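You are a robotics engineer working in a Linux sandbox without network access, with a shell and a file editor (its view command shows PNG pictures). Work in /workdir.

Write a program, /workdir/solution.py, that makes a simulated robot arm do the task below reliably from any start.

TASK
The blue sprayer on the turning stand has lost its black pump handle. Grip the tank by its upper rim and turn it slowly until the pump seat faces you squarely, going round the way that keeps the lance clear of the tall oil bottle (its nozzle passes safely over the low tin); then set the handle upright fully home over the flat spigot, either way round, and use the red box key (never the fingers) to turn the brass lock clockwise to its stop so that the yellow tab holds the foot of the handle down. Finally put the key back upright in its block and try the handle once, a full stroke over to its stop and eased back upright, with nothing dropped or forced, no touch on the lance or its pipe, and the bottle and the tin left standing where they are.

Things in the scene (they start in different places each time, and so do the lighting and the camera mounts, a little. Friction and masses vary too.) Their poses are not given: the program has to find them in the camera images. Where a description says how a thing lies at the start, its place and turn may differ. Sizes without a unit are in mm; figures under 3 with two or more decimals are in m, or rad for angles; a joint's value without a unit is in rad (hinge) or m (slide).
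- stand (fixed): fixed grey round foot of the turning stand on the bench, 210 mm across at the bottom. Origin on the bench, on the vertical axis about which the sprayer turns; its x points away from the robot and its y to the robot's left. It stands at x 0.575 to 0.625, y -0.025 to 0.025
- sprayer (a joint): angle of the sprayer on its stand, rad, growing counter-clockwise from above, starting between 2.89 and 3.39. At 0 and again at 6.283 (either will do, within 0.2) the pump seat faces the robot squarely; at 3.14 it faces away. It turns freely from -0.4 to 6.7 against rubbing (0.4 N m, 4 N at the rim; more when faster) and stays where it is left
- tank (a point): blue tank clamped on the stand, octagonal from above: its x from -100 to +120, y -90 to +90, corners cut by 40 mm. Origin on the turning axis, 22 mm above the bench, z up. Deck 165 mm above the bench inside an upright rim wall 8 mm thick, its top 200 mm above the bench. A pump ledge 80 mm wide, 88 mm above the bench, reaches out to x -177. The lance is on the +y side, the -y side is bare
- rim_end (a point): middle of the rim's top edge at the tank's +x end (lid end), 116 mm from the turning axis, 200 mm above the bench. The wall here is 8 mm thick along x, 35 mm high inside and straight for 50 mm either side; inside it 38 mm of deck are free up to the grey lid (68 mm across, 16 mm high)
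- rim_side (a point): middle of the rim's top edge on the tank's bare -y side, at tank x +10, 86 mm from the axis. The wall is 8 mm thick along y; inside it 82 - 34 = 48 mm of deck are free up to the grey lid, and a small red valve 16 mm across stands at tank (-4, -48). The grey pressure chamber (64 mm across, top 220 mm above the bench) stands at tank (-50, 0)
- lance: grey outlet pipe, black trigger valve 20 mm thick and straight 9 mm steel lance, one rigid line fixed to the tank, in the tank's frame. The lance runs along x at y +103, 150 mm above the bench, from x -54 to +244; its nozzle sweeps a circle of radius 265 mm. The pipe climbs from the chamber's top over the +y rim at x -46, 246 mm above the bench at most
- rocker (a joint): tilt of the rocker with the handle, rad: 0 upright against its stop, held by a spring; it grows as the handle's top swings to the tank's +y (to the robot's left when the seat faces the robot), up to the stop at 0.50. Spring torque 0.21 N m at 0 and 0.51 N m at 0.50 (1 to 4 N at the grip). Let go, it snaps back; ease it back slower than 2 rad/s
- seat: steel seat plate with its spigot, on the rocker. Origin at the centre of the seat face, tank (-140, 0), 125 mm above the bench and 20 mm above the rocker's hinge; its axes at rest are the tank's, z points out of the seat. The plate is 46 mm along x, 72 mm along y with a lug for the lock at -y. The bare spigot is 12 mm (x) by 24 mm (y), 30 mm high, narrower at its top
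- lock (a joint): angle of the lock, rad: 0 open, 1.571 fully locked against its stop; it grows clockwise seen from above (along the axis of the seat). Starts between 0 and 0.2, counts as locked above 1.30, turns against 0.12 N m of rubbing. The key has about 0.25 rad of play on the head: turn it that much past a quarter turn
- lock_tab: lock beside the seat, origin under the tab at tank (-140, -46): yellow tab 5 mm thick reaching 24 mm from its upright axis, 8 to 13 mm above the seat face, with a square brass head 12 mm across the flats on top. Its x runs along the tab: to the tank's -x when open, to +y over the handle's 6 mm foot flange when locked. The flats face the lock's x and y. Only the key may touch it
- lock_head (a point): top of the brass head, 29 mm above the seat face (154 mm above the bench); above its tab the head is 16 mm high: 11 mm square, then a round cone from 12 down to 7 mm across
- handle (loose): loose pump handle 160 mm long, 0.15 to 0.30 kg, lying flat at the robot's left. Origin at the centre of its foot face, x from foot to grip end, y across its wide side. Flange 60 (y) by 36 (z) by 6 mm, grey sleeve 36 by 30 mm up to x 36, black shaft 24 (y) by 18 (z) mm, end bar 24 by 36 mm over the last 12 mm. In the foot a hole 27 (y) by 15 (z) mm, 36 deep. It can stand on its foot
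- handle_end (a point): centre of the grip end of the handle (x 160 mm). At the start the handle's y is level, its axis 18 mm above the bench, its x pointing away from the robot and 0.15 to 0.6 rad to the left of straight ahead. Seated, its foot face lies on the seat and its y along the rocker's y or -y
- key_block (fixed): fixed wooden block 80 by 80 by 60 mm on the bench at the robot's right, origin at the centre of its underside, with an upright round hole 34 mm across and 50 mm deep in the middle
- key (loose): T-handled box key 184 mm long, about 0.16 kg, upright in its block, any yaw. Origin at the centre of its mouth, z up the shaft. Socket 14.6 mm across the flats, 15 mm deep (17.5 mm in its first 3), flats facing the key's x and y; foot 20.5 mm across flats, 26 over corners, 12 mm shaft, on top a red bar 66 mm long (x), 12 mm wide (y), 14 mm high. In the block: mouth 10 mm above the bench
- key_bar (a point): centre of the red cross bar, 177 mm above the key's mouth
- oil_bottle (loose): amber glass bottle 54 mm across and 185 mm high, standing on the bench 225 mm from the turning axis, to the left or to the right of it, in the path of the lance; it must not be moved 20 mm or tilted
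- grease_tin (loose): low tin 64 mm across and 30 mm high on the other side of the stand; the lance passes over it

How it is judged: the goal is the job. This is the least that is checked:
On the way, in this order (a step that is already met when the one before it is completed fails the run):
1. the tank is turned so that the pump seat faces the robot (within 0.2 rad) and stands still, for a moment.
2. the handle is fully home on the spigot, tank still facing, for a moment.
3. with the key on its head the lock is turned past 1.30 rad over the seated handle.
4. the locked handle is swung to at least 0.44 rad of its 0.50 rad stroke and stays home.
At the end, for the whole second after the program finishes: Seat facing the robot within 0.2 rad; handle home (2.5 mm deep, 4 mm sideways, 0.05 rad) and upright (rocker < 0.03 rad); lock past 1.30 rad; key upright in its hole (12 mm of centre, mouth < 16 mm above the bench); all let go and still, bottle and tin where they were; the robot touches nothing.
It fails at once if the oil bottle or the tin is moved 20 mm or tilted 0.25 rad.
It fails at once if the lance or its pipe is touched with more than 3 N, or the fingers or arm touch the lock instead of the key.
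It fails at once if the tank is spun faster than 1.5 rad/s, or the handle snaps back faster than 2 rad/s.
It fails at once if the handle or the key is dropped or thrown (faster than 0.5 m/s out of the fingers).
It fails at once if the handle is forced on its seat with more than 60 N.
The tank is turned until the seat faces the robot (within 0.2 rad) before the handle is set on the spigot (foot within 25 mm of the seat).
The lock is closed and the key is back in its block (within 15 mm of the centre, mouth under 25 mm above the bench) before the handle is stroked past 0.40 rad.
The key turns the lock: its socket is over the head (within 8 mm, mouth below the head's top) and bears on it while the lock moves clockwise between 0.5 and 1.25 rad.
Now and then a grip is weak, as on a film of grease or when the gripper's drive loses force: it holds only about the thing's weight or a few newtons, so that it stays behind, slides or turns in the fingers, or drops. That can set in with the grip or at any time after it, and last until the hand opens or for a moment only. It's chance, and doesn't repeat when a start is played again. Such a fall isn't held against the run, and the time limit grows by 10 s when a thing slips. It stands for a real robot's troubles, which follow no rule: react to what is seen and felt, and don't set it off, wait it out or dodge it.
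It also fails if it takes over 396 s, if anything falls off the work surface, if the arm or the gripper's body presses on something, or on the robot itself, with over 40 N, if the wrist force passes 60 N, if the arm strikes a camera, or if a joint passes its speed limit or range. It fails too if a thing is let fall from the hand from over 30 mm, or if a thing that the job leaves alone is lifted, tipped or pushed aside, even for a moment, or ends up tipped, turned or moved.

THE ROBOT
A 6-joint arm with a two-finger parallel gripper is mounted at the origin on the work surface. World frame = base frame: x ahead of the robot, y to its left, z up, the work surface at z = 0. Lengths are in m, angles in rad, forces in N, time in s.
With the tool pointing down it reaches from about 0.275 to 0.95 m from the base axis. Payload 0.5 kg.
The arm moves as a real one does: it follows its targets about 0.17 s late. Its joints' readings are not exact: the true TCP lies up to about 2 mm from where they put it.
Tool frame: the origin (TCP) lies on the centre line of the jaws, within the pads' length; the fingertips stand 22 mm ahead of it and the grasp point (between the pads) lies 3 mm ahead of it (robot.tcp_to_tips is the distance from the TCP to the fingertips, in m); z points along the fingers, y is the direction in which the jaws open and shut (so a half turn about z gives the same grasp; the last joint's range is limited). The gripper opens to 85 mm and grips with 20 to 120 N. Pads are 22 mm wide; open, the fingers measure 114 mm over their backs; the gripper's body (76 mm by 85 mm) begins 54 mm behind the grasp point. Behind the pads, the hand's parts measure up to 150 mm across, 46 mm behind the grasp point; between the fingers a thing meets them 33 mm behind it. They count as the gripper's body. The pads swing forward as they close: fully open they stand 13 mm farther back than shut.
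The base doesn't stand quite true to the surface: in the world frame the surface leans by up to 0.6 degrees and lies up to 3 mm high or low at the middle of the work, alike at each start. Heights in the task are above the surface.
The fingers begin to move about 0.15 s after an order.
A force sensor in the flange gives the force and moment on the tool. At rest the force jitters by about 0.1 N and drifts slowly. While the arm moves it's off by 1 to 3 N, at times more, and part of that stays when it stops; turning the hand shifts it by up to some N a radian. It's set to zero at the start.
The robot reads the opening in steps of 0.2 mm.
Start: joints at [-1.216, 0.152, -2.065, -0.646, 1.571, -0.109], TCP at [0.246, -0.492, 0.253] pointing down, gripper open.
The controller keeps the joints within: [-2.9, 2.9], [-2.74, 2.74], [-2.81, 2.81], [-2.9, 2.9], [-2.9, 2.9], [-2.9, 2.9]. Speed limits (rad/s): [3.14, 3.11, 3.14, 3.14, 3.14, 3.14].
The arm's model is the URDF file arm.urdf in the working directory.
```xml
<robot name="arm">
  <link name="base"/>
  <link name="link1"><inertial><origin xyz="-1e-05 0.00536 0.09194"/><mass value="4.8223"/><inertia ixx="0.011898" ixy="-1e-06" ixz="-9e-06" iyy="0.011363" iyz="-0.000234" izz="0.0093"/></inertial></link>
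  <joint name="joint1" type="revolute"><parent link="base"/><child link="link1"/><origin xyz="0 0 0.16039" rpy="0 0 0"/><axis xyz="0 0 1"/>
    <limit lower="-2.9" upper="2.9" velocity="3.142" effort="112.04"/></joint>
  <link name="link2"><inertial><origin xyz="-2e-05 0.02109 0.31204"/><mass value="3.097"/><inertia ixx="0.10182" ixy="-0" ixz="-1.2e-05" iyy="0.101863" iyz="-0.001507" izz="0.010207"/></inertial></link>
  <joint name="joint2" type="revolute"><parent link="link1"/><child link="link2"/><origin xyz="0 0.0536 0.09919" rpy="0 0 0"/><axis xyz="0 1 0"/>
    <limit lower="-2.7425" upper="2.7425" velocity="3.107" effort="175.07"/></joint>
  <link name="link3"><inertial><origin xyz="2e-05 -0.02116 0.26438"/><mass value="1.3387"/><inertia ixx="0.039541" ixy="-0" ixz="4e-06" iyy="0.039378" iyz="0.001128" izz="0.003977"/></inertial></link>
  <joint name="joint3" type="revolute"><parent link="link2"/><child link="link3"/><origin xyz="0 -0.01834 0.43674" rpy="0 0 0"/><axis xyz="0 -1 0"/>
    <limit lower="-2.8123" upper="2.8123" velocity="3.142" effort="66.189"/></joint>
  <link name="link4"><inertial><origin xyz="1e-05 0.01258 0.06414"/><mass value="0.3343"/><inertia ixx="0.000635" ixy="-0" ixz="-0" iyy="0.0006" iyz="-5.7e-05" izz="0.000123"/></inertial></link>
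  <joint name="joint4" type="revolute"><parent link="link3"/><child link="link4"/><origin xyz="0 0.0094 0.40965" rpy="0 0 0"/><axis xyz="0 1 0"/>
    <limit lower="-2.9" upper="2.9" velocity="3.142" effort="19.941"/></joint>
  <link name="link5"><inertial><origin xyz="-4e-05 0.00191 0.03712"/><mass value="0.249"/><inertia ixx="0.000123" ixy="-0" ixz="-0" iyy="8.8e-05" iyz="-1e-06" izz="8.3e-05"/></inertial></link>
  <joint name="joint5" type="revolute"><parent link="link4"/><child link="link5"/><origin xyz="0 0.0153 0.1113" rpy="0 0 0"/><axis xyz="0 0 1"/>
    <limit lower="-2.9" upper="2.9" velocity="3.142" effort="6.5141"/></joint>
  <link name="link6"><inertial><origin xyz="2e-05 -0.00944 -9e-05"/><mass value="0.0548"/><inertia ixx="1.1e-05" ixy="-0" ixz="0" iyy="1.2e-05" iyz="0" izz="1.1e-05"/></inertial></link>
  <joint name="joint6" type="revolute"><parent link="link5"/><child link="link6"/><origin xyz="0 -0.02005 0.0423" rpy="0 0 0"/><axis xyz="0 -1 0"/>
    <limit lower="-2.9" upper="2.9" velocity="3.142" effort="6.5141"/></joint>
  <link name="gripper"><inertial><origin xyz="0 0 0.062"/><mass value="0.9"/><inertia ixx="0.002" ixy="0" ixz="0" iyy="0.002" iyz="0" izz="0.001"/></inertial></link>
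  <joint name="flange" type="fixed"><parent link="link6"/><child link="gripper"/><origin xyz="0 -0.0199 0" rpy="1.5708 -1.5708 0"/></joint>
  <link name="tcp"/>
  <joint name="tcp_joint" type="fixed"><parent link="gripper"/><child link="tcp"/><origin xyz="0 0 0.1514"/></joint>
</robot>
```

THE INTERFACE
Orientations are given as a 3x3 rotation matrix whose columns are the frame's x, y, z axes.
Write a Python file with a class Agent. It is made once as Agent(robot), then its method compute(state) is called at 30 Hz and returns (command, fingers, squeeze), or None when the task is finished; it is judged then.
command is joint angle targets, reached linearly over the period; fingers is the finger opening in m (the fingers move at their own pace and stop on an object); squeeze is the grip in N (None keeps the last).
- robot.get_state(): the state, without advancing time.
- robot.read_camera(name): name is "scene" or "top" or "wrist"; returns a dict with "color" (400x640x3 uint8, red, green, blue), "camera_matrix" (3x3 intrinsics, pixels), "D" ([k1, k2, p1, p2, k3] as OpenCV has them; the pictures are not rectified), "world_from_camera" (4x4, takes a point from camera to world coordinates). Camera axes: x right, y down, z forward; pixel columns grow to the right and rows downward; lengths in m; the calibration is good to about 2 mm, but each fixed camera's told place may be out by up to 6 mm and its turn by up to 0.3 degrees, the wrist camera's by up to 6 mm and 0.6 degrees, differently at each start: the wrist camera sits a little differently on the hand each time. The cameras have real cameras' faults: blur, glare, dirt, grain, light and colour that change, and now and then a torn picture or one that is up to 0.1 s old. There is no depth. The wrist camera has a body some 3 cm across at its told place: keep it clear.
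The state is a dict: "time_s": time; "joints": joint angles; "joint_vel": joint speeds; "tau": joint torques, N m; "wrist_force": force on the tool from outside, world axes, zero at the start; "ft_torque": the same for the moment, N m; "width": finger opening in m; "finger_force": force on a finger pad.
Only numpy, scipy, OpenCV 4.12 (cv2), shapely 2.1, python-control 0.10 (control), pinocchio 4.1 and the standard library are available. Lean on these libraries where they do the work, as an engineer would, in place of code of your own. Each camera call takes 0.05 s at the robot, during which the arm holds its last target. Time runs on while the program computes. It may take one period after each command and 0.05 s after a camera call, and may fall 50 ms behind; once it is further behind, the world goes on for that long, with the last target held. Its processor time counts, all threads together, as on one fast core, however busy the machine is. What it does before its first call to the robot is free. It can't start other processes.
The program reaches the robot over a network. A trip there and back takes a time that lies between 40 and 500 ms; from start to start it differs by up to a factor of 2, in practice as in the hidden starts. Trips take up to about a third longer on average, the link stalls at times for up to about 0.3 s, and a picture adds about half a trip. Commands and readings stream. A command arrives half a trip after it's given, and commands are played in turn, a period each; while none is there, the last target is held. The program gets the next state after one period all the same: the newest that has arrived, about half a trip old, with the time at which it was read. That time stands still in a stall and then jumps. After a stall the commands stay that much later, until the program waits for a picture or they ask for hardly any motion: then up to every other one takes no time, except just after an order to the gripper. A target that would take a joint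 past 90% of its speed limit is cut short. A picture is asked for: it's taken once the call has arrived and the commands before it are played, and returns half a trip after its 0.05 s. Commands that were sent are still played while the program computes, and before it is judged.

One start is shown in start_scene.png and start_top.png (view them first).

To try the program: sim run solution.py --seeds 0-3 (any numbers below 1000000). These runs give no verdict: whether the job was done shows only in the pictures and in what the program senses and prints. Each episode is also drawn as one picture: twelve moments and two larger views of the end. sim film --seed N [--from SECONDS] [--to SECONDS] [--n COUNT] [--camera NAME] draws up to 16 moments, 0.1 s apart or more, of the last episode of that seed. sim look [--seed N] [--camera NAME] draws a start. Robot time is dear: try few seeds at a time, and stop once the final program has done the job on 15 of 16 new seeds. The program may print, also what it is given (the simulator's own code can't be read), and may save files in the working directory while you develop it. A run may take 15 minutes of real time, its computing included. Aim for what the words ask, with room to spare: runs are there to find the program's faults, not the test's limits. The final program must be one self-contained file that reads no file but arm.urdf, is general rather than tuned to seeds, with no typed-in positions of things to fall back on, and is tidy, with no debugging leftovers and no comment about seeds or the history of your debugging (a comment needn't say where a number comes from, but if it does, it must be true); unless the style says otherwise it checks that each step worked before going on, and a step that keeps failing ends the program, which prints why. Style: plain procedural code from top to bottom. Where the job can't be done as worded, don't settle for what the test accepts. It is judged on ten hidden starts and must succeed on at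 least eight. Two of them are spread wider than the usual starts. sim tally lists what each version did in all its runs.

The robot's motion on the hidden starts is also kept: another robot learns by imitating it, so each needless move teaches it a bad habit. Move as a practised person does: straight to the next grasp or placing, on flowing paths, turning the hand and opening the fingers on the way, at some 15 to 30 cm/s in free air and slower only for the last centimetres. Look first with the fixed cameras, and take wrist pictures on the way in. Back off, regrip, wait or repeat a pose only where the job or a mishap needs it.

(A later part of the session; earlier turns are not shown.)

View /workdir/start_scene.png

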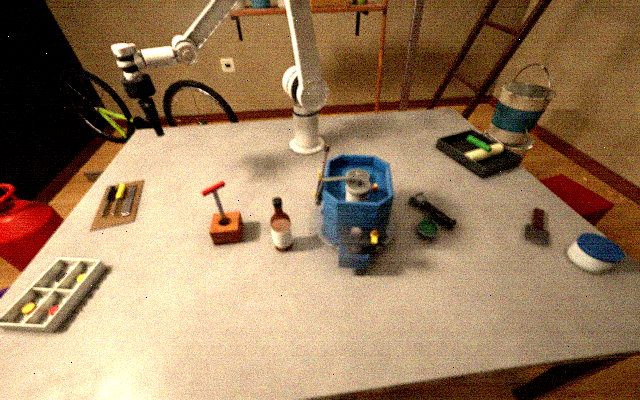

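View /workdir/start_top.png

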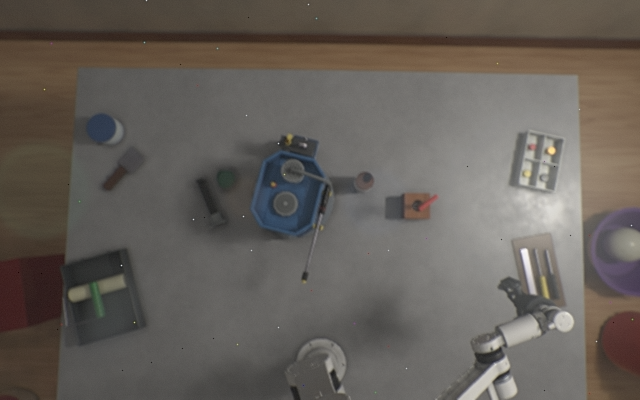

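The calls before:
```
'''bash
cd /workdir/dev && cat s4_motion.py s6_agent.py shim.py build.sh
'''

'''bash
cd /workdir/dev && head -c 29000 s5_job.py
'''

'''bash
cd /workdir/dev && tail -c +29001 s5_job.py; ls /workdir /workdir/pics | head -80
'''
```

```text
# ---------------------------------------------------------------- moving and sensing

FAST, NEAR, SLOW, CREEP = 0.26, 0.12, 0.04, 0.008       # m/s
TURN_RADIUS = 0.17      # a radian of hand rotation is timed like this much travel
FRICTION_LAG = np.array([2.5, 3.4, 3.0, 2.0, 1.5, 1.3]) * 1e-3      # servo error that overcomes joint friction


def send(arm, pose=None, contact_directions=None):
    """One control period.

    In contact each servo keeps the friction torque of its last free move, so a joint that then
    reverses has to be dragged by what the hand holds. Given the joints' directions at the
    time of contact, the targets lead by enough for the servos to do that work themselves.
    """
    if pose is not None:
        joints = solve_joints(pose, arm.joints)
        if np.any(abs(joints) > JOINT_LIMITS):
            raise Failed("a move would take a joint to the end of its range")
        arm.directions = np.clip(arm.directions + (joints - arm.joints) / 5e-4, -1, 1)
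        arm.joints, arm.pose = joints, pose
    lead = 0 if contact_directions is None else FRICTION_LAG * (arm.directions - contact_directions)
    yield arm.joints + lead, arm.fingers, arm.squeeze
    if arm.holding and arm.state["width"] < 0.005:
        raise Slipped


def follow(arm, poses, until=None):
    """Send the poses in turn. Returns True if until() cut that short."""
    for pose in poses:
        yield from send(arm, pose)
        if until and until():
            return True
    return False


def pause(arm, seconds, until=None):
    return (yield from follow(arm, [None] * round(seconds / DT), until))


def profile(points, durations, blend):
    """Samples, one per period, along straight legs whose corners and ends are rounded off."""
    times = np.r_[0, np.cumsum(np.maximum(durations, 1e-6))]
    half = round(blend / DT / 2)
    ticks = np.arange(1 - half, times[-1] / DT + half + 1) * DT
    window = np.hanning(2 * half + 3)[1:-1]
    samples = np.array([np.interp(ticks, times, column) for column in np.transpose(points)]).T
    return convolve1d(samples, window / window.sum(), axis=0, mode="nearest")


def sweep(angles, durations, blend):
    return profile(np.transpose([angles]), durations, blend).ravel()


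def glide(arm, *legs, blend=0.6, until=None):
    """Flow through (pose, speed) legs without stopping between them."""
    points = np.array([coords(arm.pose)] + [coords(pose) for pose, _ in legs])
    steps = np.diff(points, axis=0)
    lengths = np.maximum(norm(steps[:, :3], axis=1), TURN_RADIUS * norm(steps[:, 3:], axis=1))
    samples = profile(points, lengths / [speed for _, speed in legs], blend)
    return (yield from follow(arm, (frame(*sample) for sample in samples), until))


def sensed_pose(arm):
    return hand_pose(arm.state["joints"])


def load(arm, count=3):
    """Force and moment on the tool, averaged over the latest readings."""
    return np.mean(arm.loads[-count:], axis=0)


def close_fingers(arm, squeeze, thickness):
    """Close, gently for the last millimetres, on a thing of that thickness; returns the opening."""
    arm.squeeze = squeeze
    for opening in thickness + np.linspace(0.006, -0.001, 14):
        arm.fingers = opening
        yield from send(arm)
    arm.fingers = 0.0
    yield from pause(arm, 0.3)
    yield from pause(arm, 1.5, until=lambda: arm.state["finger_force"] > 1 or arm.state["width"] < 0.002)
    return arm.state["width"]


def open_fingers(arm, opening, top):
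    """Let go of a thing whose top the fingers must rise above before they move aside."""
    arm.fingers, arm.holding, arm.clear_height = opening, False, top + 0.042
    yield from pause(arm, 0.25)


def top_view(arm, correction):
    picture = arm.robot.read_camera("top")
    return make_view(picture, correction @ BENCH_FROM_BASE @ picture["world_from_camera"])


def wrist_view(arm):
    picture = arm.robot.read_camera("wrist")
    hand = BENCH_FROM_BASE @ picture["world_from_camera"] @ inv(arm.told_mount)
    view = make_view(picture, hand @ arm.mount, [(finger_parts(arm.robot.get_state()["width"]), hand)])
    view.hand = hand
    return view


def look(arm, find, tries=3):
    """Let the arm settle and take wrist pictures until find(view) returns something."""
    yield from pause(arm, 0.3)
    for _ in range(tries):
        found = find(wrist_view(arm))
        if found is not None:
            return found
        yield from send(arm)
    return None


def measure(arm, find, what):
    found = yield from look(arm, find, tries=4)
    if found is None:
        raise Failed(f"the wrist camera does not show {what}")
    return found


def calibrate_wrist_camera(arm):
    """Find where the camera really sits on the hand from the fingertips in its picture."""
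    best = 0.55
    for _ in range(4):
        picture = arm.robot.read_camera("wrist")
        state = arm.robot.get_state()
        told = inv(hand_pose(state["joints"])) @ BENCH_FROM_BASE @ picture["world_from_camera"]
        shift, quality = fit(make_view(picture, told), finger_parts(state["width"]), np.eye(4),
                             (0.008, 0.008, 0.008, 0.01, 0.01, 0.01), about=told, spacing=3)
        if quality > best:
            best, arm.told_mount, arm.mount = quality, told, inv(shift) @ told
        if best > 0.88:
            break
    if arm.mount is None:
        raise Failed("the wrist camera does not show the fingertips")


class Agent:
    def __init__(self, robot):
        joints = np.array(robot.get_state()["joints"], float)
        self.arm = SimpleNamespace(robot=robot, state=None, loads=[], joints=joints, pose=hand_pose(joints),
                                   directions=np.zeros(6), fingers=0.085, squeeze=30, holding=False,
                                   clear_height=0.0, mount=None, told_mount=None)
        self.commands = job(self.arm)

    def compute(self, state):
        self.arm.state = state
        self.arm.loads.append(np.r_[state["wrist_force"], state["ft_torque"]])
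        return next(self.commands, None)


# ---- dev logging
import pickle as _pk, time as _tm, os as _os
_name = '/workdir/data/r_%d_%d.pkl' % (_tm.time(), _os.getpid())
_f = open(_name, 'wb'); print('LOG', _name)
_now = [0]
def _put(*x): _pk.dump(x, _f); _f.flush()
_mv, _fit, _A = make_view, fit, Agent
_n = [0]
def make_view(picture, camera, cover=()):
    v = _mv(picture, camera, cover); _n[0] += 1; v.id = _n[0]
    _put('view', v.id, _now[0], picture, camera); return v
def fit(view, parts, guess, spread, about=None, spacing=6):
    r = _fit(view, parts, guess, spread, about, spacing)
    _put('fit', view.id, parts, guess, spread, about, spacing, r, list(view.cover), getattr(view, 'hand', None)); return r
class Agent(_A):
    def compute(self, state):
        _now[0] = state['time_s']
        r = _A.compute(self, state)
        _put('tick', state, r, self.arm.pose)
        return r
def P(*a):
    print('%5.1f' % _now[0], *[np.array2string(np.asarray(x), precision=2 if np.abs(x).max() < 4 else 1, suppress_small=True) if isinstance(x,(float,np.ndarray)) else x for x in a])
_sg, _lo, _pp, _sl, _sh, _sr, _sb, _sv, _gr = see_grasp, lower, plan_pick, see_lock, swing_handle, see_rod, search_bench, survey, see_gripped_rim
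_q = [0]; _fit2 = fit
def fit(*a, **k):
    r = _fit2(*a, **k); _q[0] = round(r[1], 2); return r
def see_grasp(view, rod):
    g = rod.grasp; r = _sg(view, rod); d = coords(g @ inv(rod.grasp))
    if _q[0] < .72 or norm(d[:3]) > .005: P('grasp', rod.name, d * 1e3, _q[0])
    return r
def lower(arm, rod, goal, *a):
    z = load(arm, 6); r = yield from _lo(arm, rod, goal, *a)
    P('lower', rod.name, r * 1e3, (load(arm, 1) - z)[:3]); return r
def plan_pick(scene, rod):
    h, s = _pp(scene, rod); P('plan', rod.name, 'q', _q[0], rod.pose[:3, 3], coords(inv(rod.pose) @ h)[[0, 4]], None if s is None else s[:3, 3]); return h, s
def see_lock(view, scene):
    r = _sl(view, scene); P('lock', scene.lock, _q[0], 'tank', heading(scene.tank)); return r
def swing_handle(arm, hinge):
    r = yield from _sh(arm, hinge); P('stroke', r); return r
def search_bench(arm, scene, rod):
    yield from _sb(arm, scene, rod); P('search', len(rod.guesses), rod.guesses[0][:3, 3], rod.guesses[0][:3, 0])
def see_gripped_rim(view, t, w):
    r = _gr(view, t, w); P('turned', None if r is None else coords(r)[[0, 1, 3]], _q[0]); return r
cd /workdir/dev; cat s0_head.py s1_shapes.py s2_vision.py s3_find.py s4_motion.py s5_job.py s6_agent.py > V.py; cat V.py shim.py > run.py
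```

```text
# ---------------------------------------------------------------- the scene and what is in the way

def make_rod(name, parts, pose, top, thickness, grasp_height):
    """top: where the hand takes it when it stands; grasp_height: the hand's height when it lies.
    guesses: where it may be when not held; grasp: the hand in its frame when held."""
    return SimpleNamespace(name=name, parts=parts, pose=pose, guesses=[pose], grasp=None,
                           top=top, thickness=thickness, grasp_height=grasp_height)


def survey(arm):
    """Find everything in the top camera's picture."""
    for _ in range(4):
        view = top_view(arm, np.eye(4))
        tank, tank_quality = find_tank(view)
        bottle, tin, contrast = find_bottle_and_tin(view, tank)
        block, block_quality = find_block(view, tank)
        bar, redness = find_red_bar(view, 0.187, distance_map(block) < 0.02)
        left = (GRID[..., 1] > 0.1) & (GRID[..., 1] < 0.55) & (distance_map(tank) > 0.2)
        shaft, darkness = find_dark_bar(view, left, np.arange(-0.3, 1.25, 0.13))
        handle, handle_quality = fit(view, HANDLE, shaft @ HANDLE_RESTS[0], (0.02, 0.008, 0, 0.12, 0, 0), shaft, 2)
        if min(tank_quality, block_quality, handle_quality) > 0.45 and min(contrast, redness, darkness) > 0.08:
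            return SimpleNamespace(
                tank=tank, bottle=bottle, tin=tin, block=block, lock=0.1, seated=False, top_error=np.eye(4),
                handle=make_rod("handle", HANDLE, handle, 0.148, 0.024, 0.026),
                key=make_rod("key", KEY, bar @ KEY_UNDER_BAR, 0.172, 0.012, 0.021))
    raise Failed("the top camera does not show the tank, bottle, tin, handle and key")


def correct_survey(scene, tank):
    """Shift what the top camera found by its error at the tank, now seen from close by."""
    shift = scene.top_error = frame(*(tank[:2, 3] - scene.tank[:2, 3]))
    scene.bottle, scene.tin, scene.block = shift @ scene.bottle, shift @ scene.tin, shift @ scene.block
    for rod in (scene.handle, scene.key):
        rod.guesses = [shift @ rod.pose]


def obstacles(scene):
    """Footprints and heights of the things that the arm must keep clear of."""
    def thing(pose, corners, margin, height):
        spots = apply(pose, [(x * MM, y * MM, 0) for x, y in corners])[:, :2]
        return shapely.MultiPoint(spots).convex_hull.buffer(margin * MM), height * MM

    return [thing(scene.bottle, [(0, 0)], 27, 185), thing(scene.tin, [(0, 0)], 32, 30),
            thing(scene.block, product((-40, 40), repeat=2), 0, 60),
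            thing(scene.tank, [(0, 0)], 105, 22), thing(scene.tank, octagon(0), 0, 220),
            thing(scene.tank, product((-177, -100), (-70, 40)), 0, 155),                # ledge and lock
            thing(scene.tank, [(-140, 0)], 22, 285 if scene.seated else 155),           # handle or spigot
            thing(scene.tank, [(-54, 103), (244, 103)], 15, 170),                       # lance
            thing(scene.tank, [(-50, 0), (-46, 103)], 15, 250)]                         # pipe


def clearance(things, points):
    """The least gap between the points and the obstacles."""
    spots = shapely.points(points[:, :2])
    return min(np.maximum(shapely.distance(footprint, spots), points[:, 2] - height).min()
               for footprint, height in things)


def can_reach(things, pose):
    """Whether the hand can be at pose with the joints in range and nothing in its way."""
    joints = np.array([bearing(pose), 0.3, -1.9, -0.6, np.pi / 2, 0])
    start = frame(z=0.25, yaw=joints[0]) @ frame(0.6)
    try:
        for share in (0, 0.3, 0.6, 0.8, 0.9, 1):
            joints = solve_joints(between(start, pose, share), joints)
    except Failed:
        return False
    wrist = apply(BENCH_FROM_BASE, [DATA.oMi[joint].translation for joint in (4, 5, 6)])
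    return (np.all(abs(joints) < JOINT_LIMITS - 0.02) and wrist[:, 2].min() > 0.08
            and clearance(things, wrist) > 0.055 and clearance(things, apply(pose, HAND_CLOUD)) > 0.009)


def travel(arm, scene, goal):
    """Take the empty hand to goal: up clear of what it let go, then over whatever is in between."""
    start = raised(arm.pose, max(arm.clear_height - arm.pose[2, 3], 0))
    route = [between(start, goal, share) for share in (0, 0.12, 0.4, 0.7, 0.9, 1)]
    things = obstacles(scene)
    for before, via, after in zip(route, route[1:], route[2:]):
        stretch = shapely.LineString([before[:2, 3], after[:2, 3]])
        via[2, 3] = max([via[2, 3]] + [height + 0.05 for footprint, height in things
                                       if footprint.distance(stretch) < 0.06])
    yield from glide(arm, (start, 1.4 * NEAR), *[(pose, FAST) for pose in route[1:]])
    arm.clear_height = 0.0


# ---------------------------------------------------------------- turning the tank

def swing_rim(arm, tank, grip, angle, zero):
    """Take the gripped rim round the axis, giving way to radial and vertical force."""
    give, directions = np.zeros(3), arm.directions
    for turn in sweep([0, angle], [abs(angle) / 0.6], 1.2):
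        turned = tank @ frame(yaw=turn)
        force = turned[:3, :3].T @ (load(arm) - zero)[:3]
        if norm(force) > 52 or arm.state["width"] > 0.012:
            break
        give += 0.025 * MM * DT * force.clip(-25, 25) * [1, 0, 1]
        yield from send(arm, turned @ frame(*give) @ grip, directions)
    return turned


def see_gripped_rim(view, turned, way):
    """The tank's pose after a swing; after a weak grip it lags behind the hand."""
    spread = (0.003, 0.003, 0.002, 0.07, 0, 0)
    found = fit(view, RIM + LID, turned, spread)
    if found[1] < 0.65:
        found = best_fit(view, RIM + LID, [turned @ frame(yaw=-way * lag) for lag in np.arange(0, 0.5, 0.1)], spread)
    return good(found)


def turn_tank(arm, scene):
    """Turn the seat to the robot by the rim's lid end, taking the lance over the tin."""
    way = 1 if scene.bottle[1, 3] > scene.tank[1, 3] else -1
    grip = frame(0.116, 0, 0.196, way * np.pi / 2)
    hover = frame(-0.010, 0, 0.058) @ grip
    arm.fingers = 0.030
    via = raised(between(arm.pose, scene.tank @ hover, 0.5), 0.03)
    for attempt in range(5):
        yield from glide(arm, (via, FAST), (scene.tank @ hover, FAST))
        tank = yield from measure(arm, lambda view: good(fit(
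            view, RIM + LID, scene.tank, (0.018, 0.018, 0.003, 0.04, 0, 0), scene.tank @ frame(0.1))), "the tank's rim")
        if attempt == 0:
            correct_survey(scene, tank)
        scene.tank = tank
        yield from glide(arm, (tank @ raised(grip, 0.035), NEAR), (tank @ grip, 0.7 * NEAR), blend=0.4)
        zero = load(arm, 10)
        width = yield from close_fingers(arm, 20, 0.008)
        if 0.005 < width < 0.011:
            angle = wrap(-heading(tank) - 2 * way) + 2 * way
            turned = yield from swing_rim(arm, tank, grip, angle + 0.015 * np.sign(angle), zero)
            scene.tank = yield from measure(arm, lambda view: see_gripped_rim(view, turned, way), "the tank's rim")
        yield from open_fingers(arm, 0.030, 0.200)
        if abs(heading(scene.tank)) < 0.06:
            return
        via = raised(arm.pose, 0.058)
    raise Failed("the tank does not turn with the hand")


# ---------------------------------------------------------------- finding a rod

OPENING = 0.042


def standing(pose):
    return pose[2, 0] > 0.7


def top_grasp(rod):
    return rod.pose @ frame(rod.top) @ inv(UPRIGHT)


def adopt(rod, pose):
    """Of a standing rod's two equal poses, take the one that needs less turning of the wrist."""
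    rod.pose = pose
    if standing(pose) and abs(wrap(heading(top_grasp(rod)) + 0.2)) > np.pi / 2:
        rod.pose = pose @ frame(roll=np.pi)


def viewpoint(things, rod):
    if standing(rod.pose):
        return top_grasp(rod) @ frame(0.005, 0, 0.075)
    yaw = heading(rod.pose) if abs(heading(rod.pose)) < 1.8 else wrap(heading(rod.pose) + np.pi)
    low = frame(*apply(rod.pose, (0.09, 0, 0))[:2], 0.22, yaw)
    return low if can_reach(things, low) else raised(low, 0.12)


def see_rod(view, rod):
    """The best fit of a rod at rest, starting from each of its guesses."""
    fits = []
    for guess in rod.guesses:
        if standing(guess):
            top, foot = guess @ frame(rod.top) @ inv(UPRIGHT), guess @ inv(UPRIGHT)
            fits.append(fit(view, rod.parts, guess, (0.014, 0.014, 0.004, 0.3, 0.01, 0.01), top))
            if fits[-1][1] < 0.6:
                fits.append(fit(view, rod.parts, guess, (0.006, 0.006, 0.008, 0.4, 0.16, 0.16), foot))
        else:
            middle = frame(*apply(guess, (0.08, 0, 0)), heading(guess))
            fits.append(fit(view, rod.parts, guess, (0.018, 0.014, 0.003, 0.15, 0, 0), middle))
    pose = good(max(fits, key=lambda found: found[1]), 0.58)
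    if pose is None:
        return None
    adopt(rod, pose)
    view.cover.append((rod.parts, pose))
    return view


def search_bench(arm, scene, rod):
    """After a drop: move out of the top camera's way and guess where the rod has come to rest."""
    side = 1 if rod is scene.key else -1
    yield from travel(arm, scene, frame(0.28, 0.36 * side, 0.30))
    yield from pause(arm, 0.3)
    view = top_view(arm, scene.top_error)
    where = (side * (GRID[..., 1] - scene.tank[1, 3]) < 0.15) & (norm(GRID, axis=2) > 0.22) & (abs(GRID[..., 1]) < 0.56)
    for footprint, _ in obstacles(scene):
        where &= ~shapely.contains_xy(footprint.buffer(0.01), GRID[..., 0], GRID[..., 1])
    if rod is scene.key:
        bar, in_block = find_red_bar(view, 0.187, distance_map(scene.block) < 0.025)
        lying, on_bench = find_red_bar(view, 0.010, where)
        ways = [lying @ frame(yaw=turn) @ KEY_BESIDE_BAR for turn in (np.pi / 2, -np.pi / 2)]
        fits = [fit(view, KEY, guess, (0.008, 0.008, 0, 0.2, 0, 0), lying, 2) for guess in ways]
        rod.guesses = [bar @ KEY_UNDER_BAR] if in_block > on_bench else [max(fits, key=lambda found: found[1])[0]]
    else:
        shaft, darkness = find_dark_bar(view, where, np.arange(20) * np.pi / 20)
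        spot, _ = find_dark_spot(view, where)
        ways = [shaft @ frame(yaw=turn) @ rest for turn in (0, np.pi) for rest in HANDLE_RESTS]
        rod.guesses = ([fit(view, HANDLE, guess, (0.02, 0.008, 0, 0.12, 0, 0), shaft, 2)[0] for guess in ways]
                       if darkness > 0.17 else [spot @ frame(yaw=yaw) @ UPRIGHT for yaw in np.arange(6) * np.pi / 6])


def locate(arm, scene, rod):
    """Go to the rod and see exactly where it is; returns the picture."""
    arm.fingers = OPENING
    for _ in range(3):
        if not rod.guesses:
            yield from search_bench(arm, scene, rod)
        adopt(rod, rod.guesses[0])
        yield from travel(arm, scene, viewpoint(obstacles(scene), rod))
        view = yield from look(arm, lambda view: see_rod(view, rod))
        if view is not None:
            return view
        rod.guesses = []
    raise Failed(f"the {rod.name} cannot be found on the bench")


# ---------------------------------------------------------------- planning a grasp

# Distance from the foot and lean of the hand, best first. A quarter turn about the jaws then
# stands the rod up, with the hand leaning the other way by the rest of the right angle.
TILTED_GRASPS = [(0.110, 0.87), (0.125, 0.87), (0.125, 0.96), (0.138, 0.96), (0.105, 0.78), (0.085, 0.70), (0.065, 0.72)]


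def lying_grasp(rod, along, tilt, turn=0.0):
    """The hand on a lying rod's shaft, leaning towards its top end."""
    return frame(*apply(rod.pose, (along, 0, 0))[:2], rod.grasp_height, heading(rod.pose) + turn, tilt)


def can_pick(things, rod, hand):
    above, start = raised(hand, 0.05), viewpoint(things, rod)
    return all(can_reach(things, pose) for pose in (hand, between(above, start, 0.3), between(above, start, 0.6)))


def can_place(things, goal, grasp):
    return all(can_reach(things, raised(goal, height) @ grasp) for height in (0, 0.045))


def free_spots(things, near):
    """The nearest places on the bench with room round them, facing away from the robot."""
    spots = [frame(yaw=angle) @ frame(radius)
             for radius in np.arange(0.42, 0.60, 0.03) for angle in np.arange(-0.9, 0.91, 0.07)]
    spots.sort(key=lambda spot: norm(spot[:2, 3] - near[:2, 3]))
    roomy = (spot for spot in spots if abs(spot[1, 3]) < 0.42
             and clearance(things, apply(spot, [(0, 0, 0), (0.08, 0, 0), (0.16, 0, 0)])) > 0.055)
    return list(islice(roomy, 12))


def fits_seat(scene, grasp):
    return abs(grasp[1, 1]) > 0.9 and can_place(obstacles(scene), seat_goal(scene), grasp)


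def standing_place(scene, rod, grasp):
    """Where the rod can be stood up in this grasp: the key in its block, the handle on the bench."""
    things = obstacles(scene)
    if rod is scene.key:
        spots = [frame(*scene.block[:3, 3], bearing(scene.block) + turn) @ BLOCK_FLOOR for turn in (0, -0.5, 0.5)]
    else:
        spots = free_spots(things, rod.pose)
    roll = np.arctan2(grasp[2, 1], grasp[1, 1])
    goals = (spot @ UPRIGHT @ frame(roll=-roll) for spot in spots)
    return next((goal for goal in goals if can_place(things, goal, grasp)), None)


def lying_place(things, rod, grasp):
    """Where the rod can be laid in this grasp so that a tilted grasp becomes possible."""
    for spot, swing in product(free_spots(things, rod.pose), (0, 0.9, -0.9)):
        laid = SimpleNamespace(**vars(rod))
        laid.pose = spot @ frame(0, 0, rod.pose[2, 3], swing, *coords(rod.pose)[4:])
        if (can_place(things, laid.pose, grasp) and can_pick(things, laid, lying_grasp(laid, *TILTED_GRASPS[2]))
                and clearance(things, apply(laid.pose, [(x, 0, 0) for x in (0.06, 0.12, 0.18)])) > 0.055):
            return laid.pose
    return None


def plan_pick(scene, rod):
    """Choose (hand, stopover). The stopover is None if this grasp can do the rod's job;
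    otherwise it is the pose in which the rod is put down to be taken again."""
    if standing(rod.pose):
        return top_grasp(rod), None
    things = obstacles(scene)
    tilted = [lying_grasp(rod, along, tilt) for along, tilt in TILTED_GRASPS]
    for hand in tilted:
        if rod is scene.handle and fits_seat(scene, inv(rod.pose) @ hand) and can_pick(things, rod, hand):
            return hand, None
    for hand in (hand for hand in tilted if can_pick(things, rod, hand)):
        place = standing_place(scene, rod, inv(rod.pose) @ hand)
        if place is not None:
            return hand, place
    upright = [lying_grasp(rod, along, 0, turn) for along in (0.080, 0.110, 0.060, 0.135) for turn in (0, np.pi)]
    for hand in (hand for hand in upright if can_pick(things, rod, hand)):
        place = lying_place(things, rod, inv(rod.pose) @ hand)
        if place is not None:
            return hand, place
    raise Failed(f"the {rod.name} lies where the hand cannot take it")


# ---------------------------------------------------------------- picking and placing a rod

def pick(arm, rod, hand):
    rod.grasp, rod.guesses = inv(rod.pose) @ hand, [rod.pose]
    yield from glide(arm, (raised(hand, 0.05), FAST), (hand, 0.8 * NEAR), blend=0.5)
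    yield from close_fingers(arm, 30 if standing(rod.pose) else 70, rod.thickness)
    arm.holding = True


def let_go(arm, rod):
    top = apply(arm.pose @ inv(rod.grasp), (rod.top + 0.012, 0, 0))[2]
    yield from open_fingers(arm, OPENING, top)


def after_slip(arm, rod):
    """A rod lost close to where it last rested is looked for there first."""
    print(f"The {rod.name} slipped out of the fingers.")
    if norm((sensed_pose(arm) @ inv(rod.grasp) - rod.guesses[0])[:2, 3]) > 0.09:
        rod.guesses = []
    yield from let_go(arm, rod)


def see_grasp(view, rod):
    """Measure how the rod sits in the fingers; it can slide and turn between the pads."""
    rod.pose = view.hand @ inv(rod.grasp)
    found = fit(view, rod.parts, rod.pose, (0.006, 0.001, 0.006, 0.01, 0.03, 0.01), view.hand)
    if found[1] < 0.68:
        guesses = [view.hand @ frame(pitch=turn) @ inv(rod.grasp) @ frame(slide)
                   for turn in np.arange(-0.6, 1.3, 0.2) for slide in (-0.04, -0.02, 0, 0.02)]
        pose, _ = best_fit(view, rod.parts, guesses, (0.012, 0, 0.012, 0, 0.12, 0), about=view.hand, spacing=10)
        slipped = fit(view, rod.parts, pose, (0.003, 0.001, 0.003, 0.01, 0.03, 0.01), view.hand)
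        if slipped[1] > max(found[1] + 0.12, 0.68):
            found = slipped
    if found[1] > 0.55:
        rod.pose, rod.grasp = found[0], inv(found[0]) @ view.hand
    view.cover.append((rod.parts, rod.pose))
    return view


def lower(arm, rod, goal, catches, press):
    """Lower the rod to goal and press beyond it, feeling the way through the heights (from, to)
    at which it may catch. Returns how far above goal it ends up."""
    zero = load(arm, 6)
    rod.guesses = [goal]
    left = (arm.pose @ inv(rod.grasp))[2, 3] - goal[2, 3]
    stages = [(catches[0] + 0.012, NEAR), (catches[0] + 0.002, SLOW), (catches[1] - 0.004, CREEP), (0.003, 3 * CREEP)]
    legs = [(raised(goal, height) @ rod.grasp, speed) for height, speed in stages if 0 < height < left]
    caught = yield from glide(arm, *legs, (raised(goal, -press) @ rod.grasp, CREEP), blend=0.3,
                              until=lambda: (load(arm, 2) - zero)[2] > 11)
    if caught:
        overrun = sensed_pose(arm)[2, 3] - arm.pose[2, 3]
        yield from glide(arm, (raised(arm.pose, max(overrun - 0.001, 0)), NEAR), blend=0.1)
    yield from pause(arm, 0.6 if caught else 0.1)
    see_grasp(wrist_view(arm), rod)
    yield from send(arm)
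    return (sensed_pose(arm) @ inv(rod.grasp))[2, 3] - goal[2, 3]


def insert(arm, rod, goal, catches, press):
    """Lower the rod home; if it catches, lift it and try a little to one side."""
    for x, y in ((0, 0), (1, 0), (-1, 0), (0, 1), (0, -1), (1, 1), (1, -1), (-1, 1), (-1, -1), (2, 0), (-2, 0)):
        aim = frame(2.2 * MM * x, 2.2 * MM * y) @ goal
        left = yield from lower(arm, rod, aim, catches, press)
        if 0.0025 < left < catches[1] + 0.002:
            left = yield from lower(arm, rod, aim, (left, left - 0.002), press)
        if left < 0.004:
            return
        yield from glide(arm, (raised(arm.pose, max(catches[0] + 0.014 - left, 0.005)), SLOW), blend=0.3)
        yield from look(arm, lambda view: see_grasp(view, rod))
        yield from pause(arm, 0.2)
    raise Failed(f"the {rod.name} does not go home")


def stop_over(arm, scene, rod, goal):
    """Put the rod down to take it again in a better grasp."""
    if rod is scene.key and standing(goal):
        yield from glide(arm, (raised(arm.pose, 0.06), NEAR), (raised(between(arm.pose, goal @ rod.grasp, 0.4), 0.17), FAST))
        yield from stow_key(arm, scene, goal)
        return
    above = raised(goal, 0.02) @ rod.grasp
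    lift = 0.07 if standing(goal) else 0.03
    yield from glide(arm, (raised(arm.pose, lift), NEAR), (raised(above, lift - 0.02), FAST), (above, NEAR))
    if standing(goal):
        yield from look(arm, lambda view: see_grasp(view, rod))
    yield from pause(arm, 0.2)
    yield from lower(arm, rod, goal, (0.002, 0), 0.002)
    yield from let_go(arm, rod)


# ---------------------------------------------------------------- the handle

def seat_goal(scene):
    return scene.tank @ SEAT @ UPRIGHT


def see_tank(view, scene):
    """Refine the tank's pose: by its rim first, then by the seat itself."""
    seat = SEAT_PLATE + moved(LOCK_PARTS, LOCK @ frame(yaw=-scene.lock))
    tank = good(fit(view, RIM + seat, scene.tank, (0.005, 0.005, 0.003, 0.06, 0, 0)), 0.45)
    if tank is None:
        return None
    if abs(heading(tank)) > 0.18:
        raise Failed("the tank has turned away")
    refined = good(fit(view, RIM[2:] + seat, tank, (0.003, 0.003, 0, 0, 0, 0), spacing=3), 0.4)
    scene.tank = tank if refined is None else refined
    return scene.tank


def seat_handle(arm, scene):
    """Carry the handle in from the left, in front of the tank, and lower it over the spigot.
    Returns False if it had to be put down on the bench instead."""
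    handle, planned = scene.handle, scene.handle.grasp
    hover = frame(0, 0.07, 0.048) @ seat_goal(scene) @ handle.grasp
    start = raised(arm.pose, 0.05)
    via = between(start, hover, 0.55)
    via[:2, 3] = min(start[0, 3], hover[0, 3] + 0.02), 0.75 * start[1, 3] + 0.25 * hover[1, 3]
    via[2, 3] += 0.02
    yield from glide(arm, (start, NEAR), (via, FAST), (hover, FAST))
    yield from measure(arm, lambda view: see_tank(see_grasp(view, handle), scene), "the seat")
    if norm(coords(inv(planned) @ handle.grasp)[[0, 4]] / (0.012, 0.08)) > 1 and not fits_seat(scene, handle.grasp):
        print("The handle has shifted in the fingers.")
        place = standing_place(scene, handle, handle.grasp)
        if place is None:
            raise Failed("the handle cannot be put down as it sits in the fingers")
        yield from stop_over(arm, scene, handle, place)
        return False
    yield from insert(arm, handle, seat_goal(scene), (0.030, 0.021), 0.002)
    yield from let_go(arm, handle)
    return True


def fit_handle(arm, scene):
    handle = scene.handle
    for _ in range(7):
        try:
            yield from locate(arm, scene, handle)
            if standing(handle.pose) and norm((handle.pose - seat_goal(scene))[:3, 3]) < 0.005:
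                break
            hand, stopover = plan_pick(scene, handle)
            yield from pick(arm, handle, hand)
            if stopover is not None:
                yield from stop_over(arm, scene, handle, stopover)
            elif (yield from seat_handle(arm, scene)):
                break
        except Slipped:
            yield from after_slip(arm, handle)
    else:
        raise Failed("the handle keeps slipping")
    scene.seated = True


# ---------------------------------------------------------------- the lock

LOCKED = 1.45


def tab_angle(view, tank):
    """The lock's angle, from the direction in which the picture is yellowest."""
    angles = np.arange(-0.4, 2.0, 0.05)
    tab = list(product((-0.013, -0.017, -0.021), (-0.003, 0, 0.003), [-0.016]))
    pixels = project(view, np.array([apply(tank @ LOCK @ frame(yaw=-angle), tab) for angle in angles]))
    colours = np.log(cv2.remap(view.colour, pixels.astype(np.float32), None, cv2.INTER_LINEAR) + 8)
    yellowness = (colours[..., :2].min(axis=2) - colours[..., 2]).mean(axis=1)
    return angles[yellowness >= 0.7 * yellowness.max() + 0.3 * yellowness.min()].mean()


def see_lock(view, scene):
    """Measure the key in the fingers, the tank and the lock; returns the top of the lock's head."""
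    see_grasp(view, scene.key).cover.append((HANDLE, seat_goal(scene)))
    scene.lock = tab_angle(view, scene.tank)
    if see_tank(view, scene) is None:
        return None
    guess = scene.tank @ LOCK @ frame(yaw=-tab_angle(view, scene.tank))
    head = good(fit(view, LOCK_PARTS, guess, (0.0015, 0.0015, 0, 0.1, 0, 0), spacing=2), 0.4)
    if head is not None:
        scene.lock = -heading(inv(scene.tank) @ head)
    return head


def twist_key(arm, key, home, angle):
    """Turn the key clockwise about its socket, then back until it stands free of the head's flats."""
    hand, zero, turned = inv(home) @ arm.pose, load(arm, 1), 0.0

    def at(turn):
        return home @ frame(yaw=-turn) @ hand

    def pried_open():
        return arm.state["width"] > key.thickness + 0.004

    for _ in range(3):
        ease = max(angle - 0.3, turned)
        turns = sweep([turned, ease, angle], [(ease - turned) / 1.0, (angle - ease) / 0.45], 0.4)
        yield from follow(arm, map(at, turns), until=lambda: pried_open() or (load(arm) - zero)[5] > 0.5)
        if not pried_open():
            break
        turned = max(heading(at(0)) - heading(sensed_pose(arm)) - 0.25, 0)
        yield from glide(arm, (at(turned), FAST), blend=0.3)
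        yield from open_fingers(arm, key.thickness + 0.006, 0)
        yield from close_fingers(arm, 30, key.thickness)
        arm.holding = True
    return at(heading(at(0)) - heading(arm.pose) - 0.3)


def turn_lock(arm, scene):
    """With the key in the hand: set it on the head, turn the lock to its stop and lift it off."""
    key = scene.key
    beside = frame(-0.005, -0.035, 0.015) @ scene.tank @ LOCK @ UPRIGHT @ key.grasp
    approach = frame(-0.015, -0.07) @ beside
    yield from glide(arm, (raised(arm.pose, 0.08 if arm.pose[2, 3] < 0.25 else 0.03), 1.3 * NEAR),
                     (approach, FAST), (beside, FAST))
    for attempt in range(4):
        head = yield from measure(arm, lambda view: see_lock(view, scene), "the lock")
        if scene.lock > LOCKED:
            return
        if attempt < 3:
            home = raised(head, -0.015)
            yield from insert(arm, key, home @ UPRIGHT, (0.015, 0.007), 0.002)
            slack = yield from twist_key(arm, key, home, 2.0 - scene.lock)
            key.guesses = [slack @ inv(key.grasp)]
            yield from glide(arm, (slack, 1.5 * NEAR), (raised(slack, 0.025), 1.5 * SLOW),
                             (raised(approach, 0.01) @ frame(yaw=-0.3), FAST), blend=0.4)
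    raise Failed("the lock does not turn to its stop")


def stow_key(arm, scene, goal):
    key = scene.key
    key.guesses = [goal]
    yield from glide(arm, (raised(goal, 0.10) @ key.grasp, FAST), (raised(goal, 0.07) @ key.grasp, NEAR))
    see_grasp(wrist_view(arm), key)
    yield from pause(arm, 0.2)
    yield from insert(arm, key, goal, (0.050, 0.049), 0.001)
    yield from let_go(arm, key)


def lock_handle(arm, scene):
    key = scene.key
    for _ in range(7):
        try:
            view = yield from locate(arm, scene, key)
            in_block = standing(key.pose) and norm((key.pose - scene.block)[:3, 3]) < 0.02
            if in_block and scene.lock > LOCKED:
                return
            block = good(fit(view, BLOCK, scene.block, (0.014, 0.014, 0.003, 0.08, 0, 0))) if in_block else None
            if block is not None:
                scene.block = block
            hand, stopover = plan_pick(scene, key)
            yield from pick(arm, key, hand)
            if stopover is None:
                yield from turn_lock(arm, scene)
                yield from stow_key(arm, scene, frame(*scene.block[:3, 3], heading(arm.pose)) @ BLOCK_FLOOR @ UPRIGHT)
                return
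            yield from stop_over(arm, scene, key, stopover)
        except Slipped:
            yield from after_slip(arm, key)
    raise Failed("the key keeps slipping")


# ---------------------------------------------------------------- the trial stroke

def see_seated_handle(view, scene):
    """The handle's pose, if it stands home and upright on its seat."""
    view.cover.append((HANDLE, seat_goal(scene)))
    if see_tank(view, scene) is None:
        return None
    view.cover.pop()
    seat = scene.tank @ SEAT
    pose = good(fit(view, HANDLE, seat @ UPRIGHT, (0.003, 0.003, 0.006, 0.1, 0.02, 0.03), seat))
    if pose is None:
        return None
    error = coords(inv(seat) @ pose @ inv(UPRIGHT))
    return pose if error[2] < 0.005 and norm(error[4:]) < 0.06 else None


def swing_handle(arm, hinge):
    """Swing the gripped handle over until its stop is felt and ease it back; returns whether it was felt."""
    hand = inv(hinge) @ arm.pose
    moments = []

    def at(angle):
        return hinge @ frame(roll=-angle) @ hand

    def stop_felt():
        sensed, wrench = inv(hinge) @ sensed_pose(arm), load(arm, 4)
        if -coords(sensed)[5] > 0.40:
            moments.append(wrench[3] + np.cross(apply(sensed, (0, 0, SENSOR_HEIGHT)), wrench[:3])[0])
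        return len(moments) > 8 and moments[-1] > np.median(moments[:8]) + 0.9

    # The handle's play on the spigot adds to the rocker's 0.50 rad.
    angles = sweep([0, 0.49, 0.555, 0.555, 0.60, 0.60], [0.49 / 0.4, 0.8, 0.7, 1.0, 0.7], 0.4)
    felt = yield from follow(arm, map(at, angles), until=stop_felt)
    reached = -coords(inv(hinge) @ arm.pose)[5]
    yield from follow(arm, map(at, sweep([reached, 0], [reached / 0.4], 0.6)))
    return felt


def try_stroke(arm, scene):
    handle = scene.handle
    handle.pose = seat_goal(scene)
    yield from travel(arm, scene, frame(0, -0.025, 0.062) @ top_grasp(handle))
    felt = False
    for attempt in range(4):
        handle.pose = yield from measure(arm, lambda view: see_seated_handle(view, scene), "the handle upright on its seat")
        if felt:
            return
        if attempt < 3:
            hand = frame(*top_grasp(handle)[:3, 3], heading(scene.tank))
            yield from glide(arm, (raised(hand, 0.04), NEAR), (hand, 0.8 * NEAR), blend=0.4)
            width = yield from close_fingers(arm, 20, handle.thickness)
            if abs(width - handle.thickness) < 0.004:
                felt = yield from swing_handle(arm, scene.tank @ HINGE)
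            yield from open_fingers(arm, OPENING, 0.285)
            yield from glide(arm, (raised(hand, 0.06), NEAR))
    raise Failed("the handle does not reach its stop")


# -------------------------
```

```text
--------------------------------------- the job

def job(arm):
    try:
        calibrate_wrist_camera(arm)
        scene = survey(arm)
        yield from turn_tank(arm, scene)
        yield from fit_handle(arm, scene)
        yield from lock_handle(arm, scene)
        yield from try_stroke(arm, scene)
        print("Done: the handle is fitted, locked and tried.")
    except Failed as failure:
        print(f"Stopped: {failure}.")


/workdir:
arm.urdf
data
dev
pics
start_scene.png
start_top.png

/workdir/pics:
a.png
b.png
c.png
film_13_1.png
film_14_3.png
film_18_0.png
film_18_1.png
film_18_2.png
film_18_4.png
film_19_1.png
film_23_0.png
film_23_1.png
film_23_3.png
film_23_4.png
film_27_0.png
film_27_1.png
film_27_3.png
film_27_4.png
film_31_0.png
film_31_1.png
film_31_4.png
film_31_6.png
film_39_1.png
film_39_2.png
film_39_4.png
film_39_5.png
film_39_6.png
film_39_7.png
film_39_8.png
film_39_9.png
film_47_10.png
film_47_11.png
film_47_12.png
film_47_13.png
film_47_14.png
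film_47_15.png
film_47_4.png
film_47_9.png
look_1.png
look_2.png
m_plan.png
m_scene.png
m_top.png
m_wrist.png
plot.png
views.png
```

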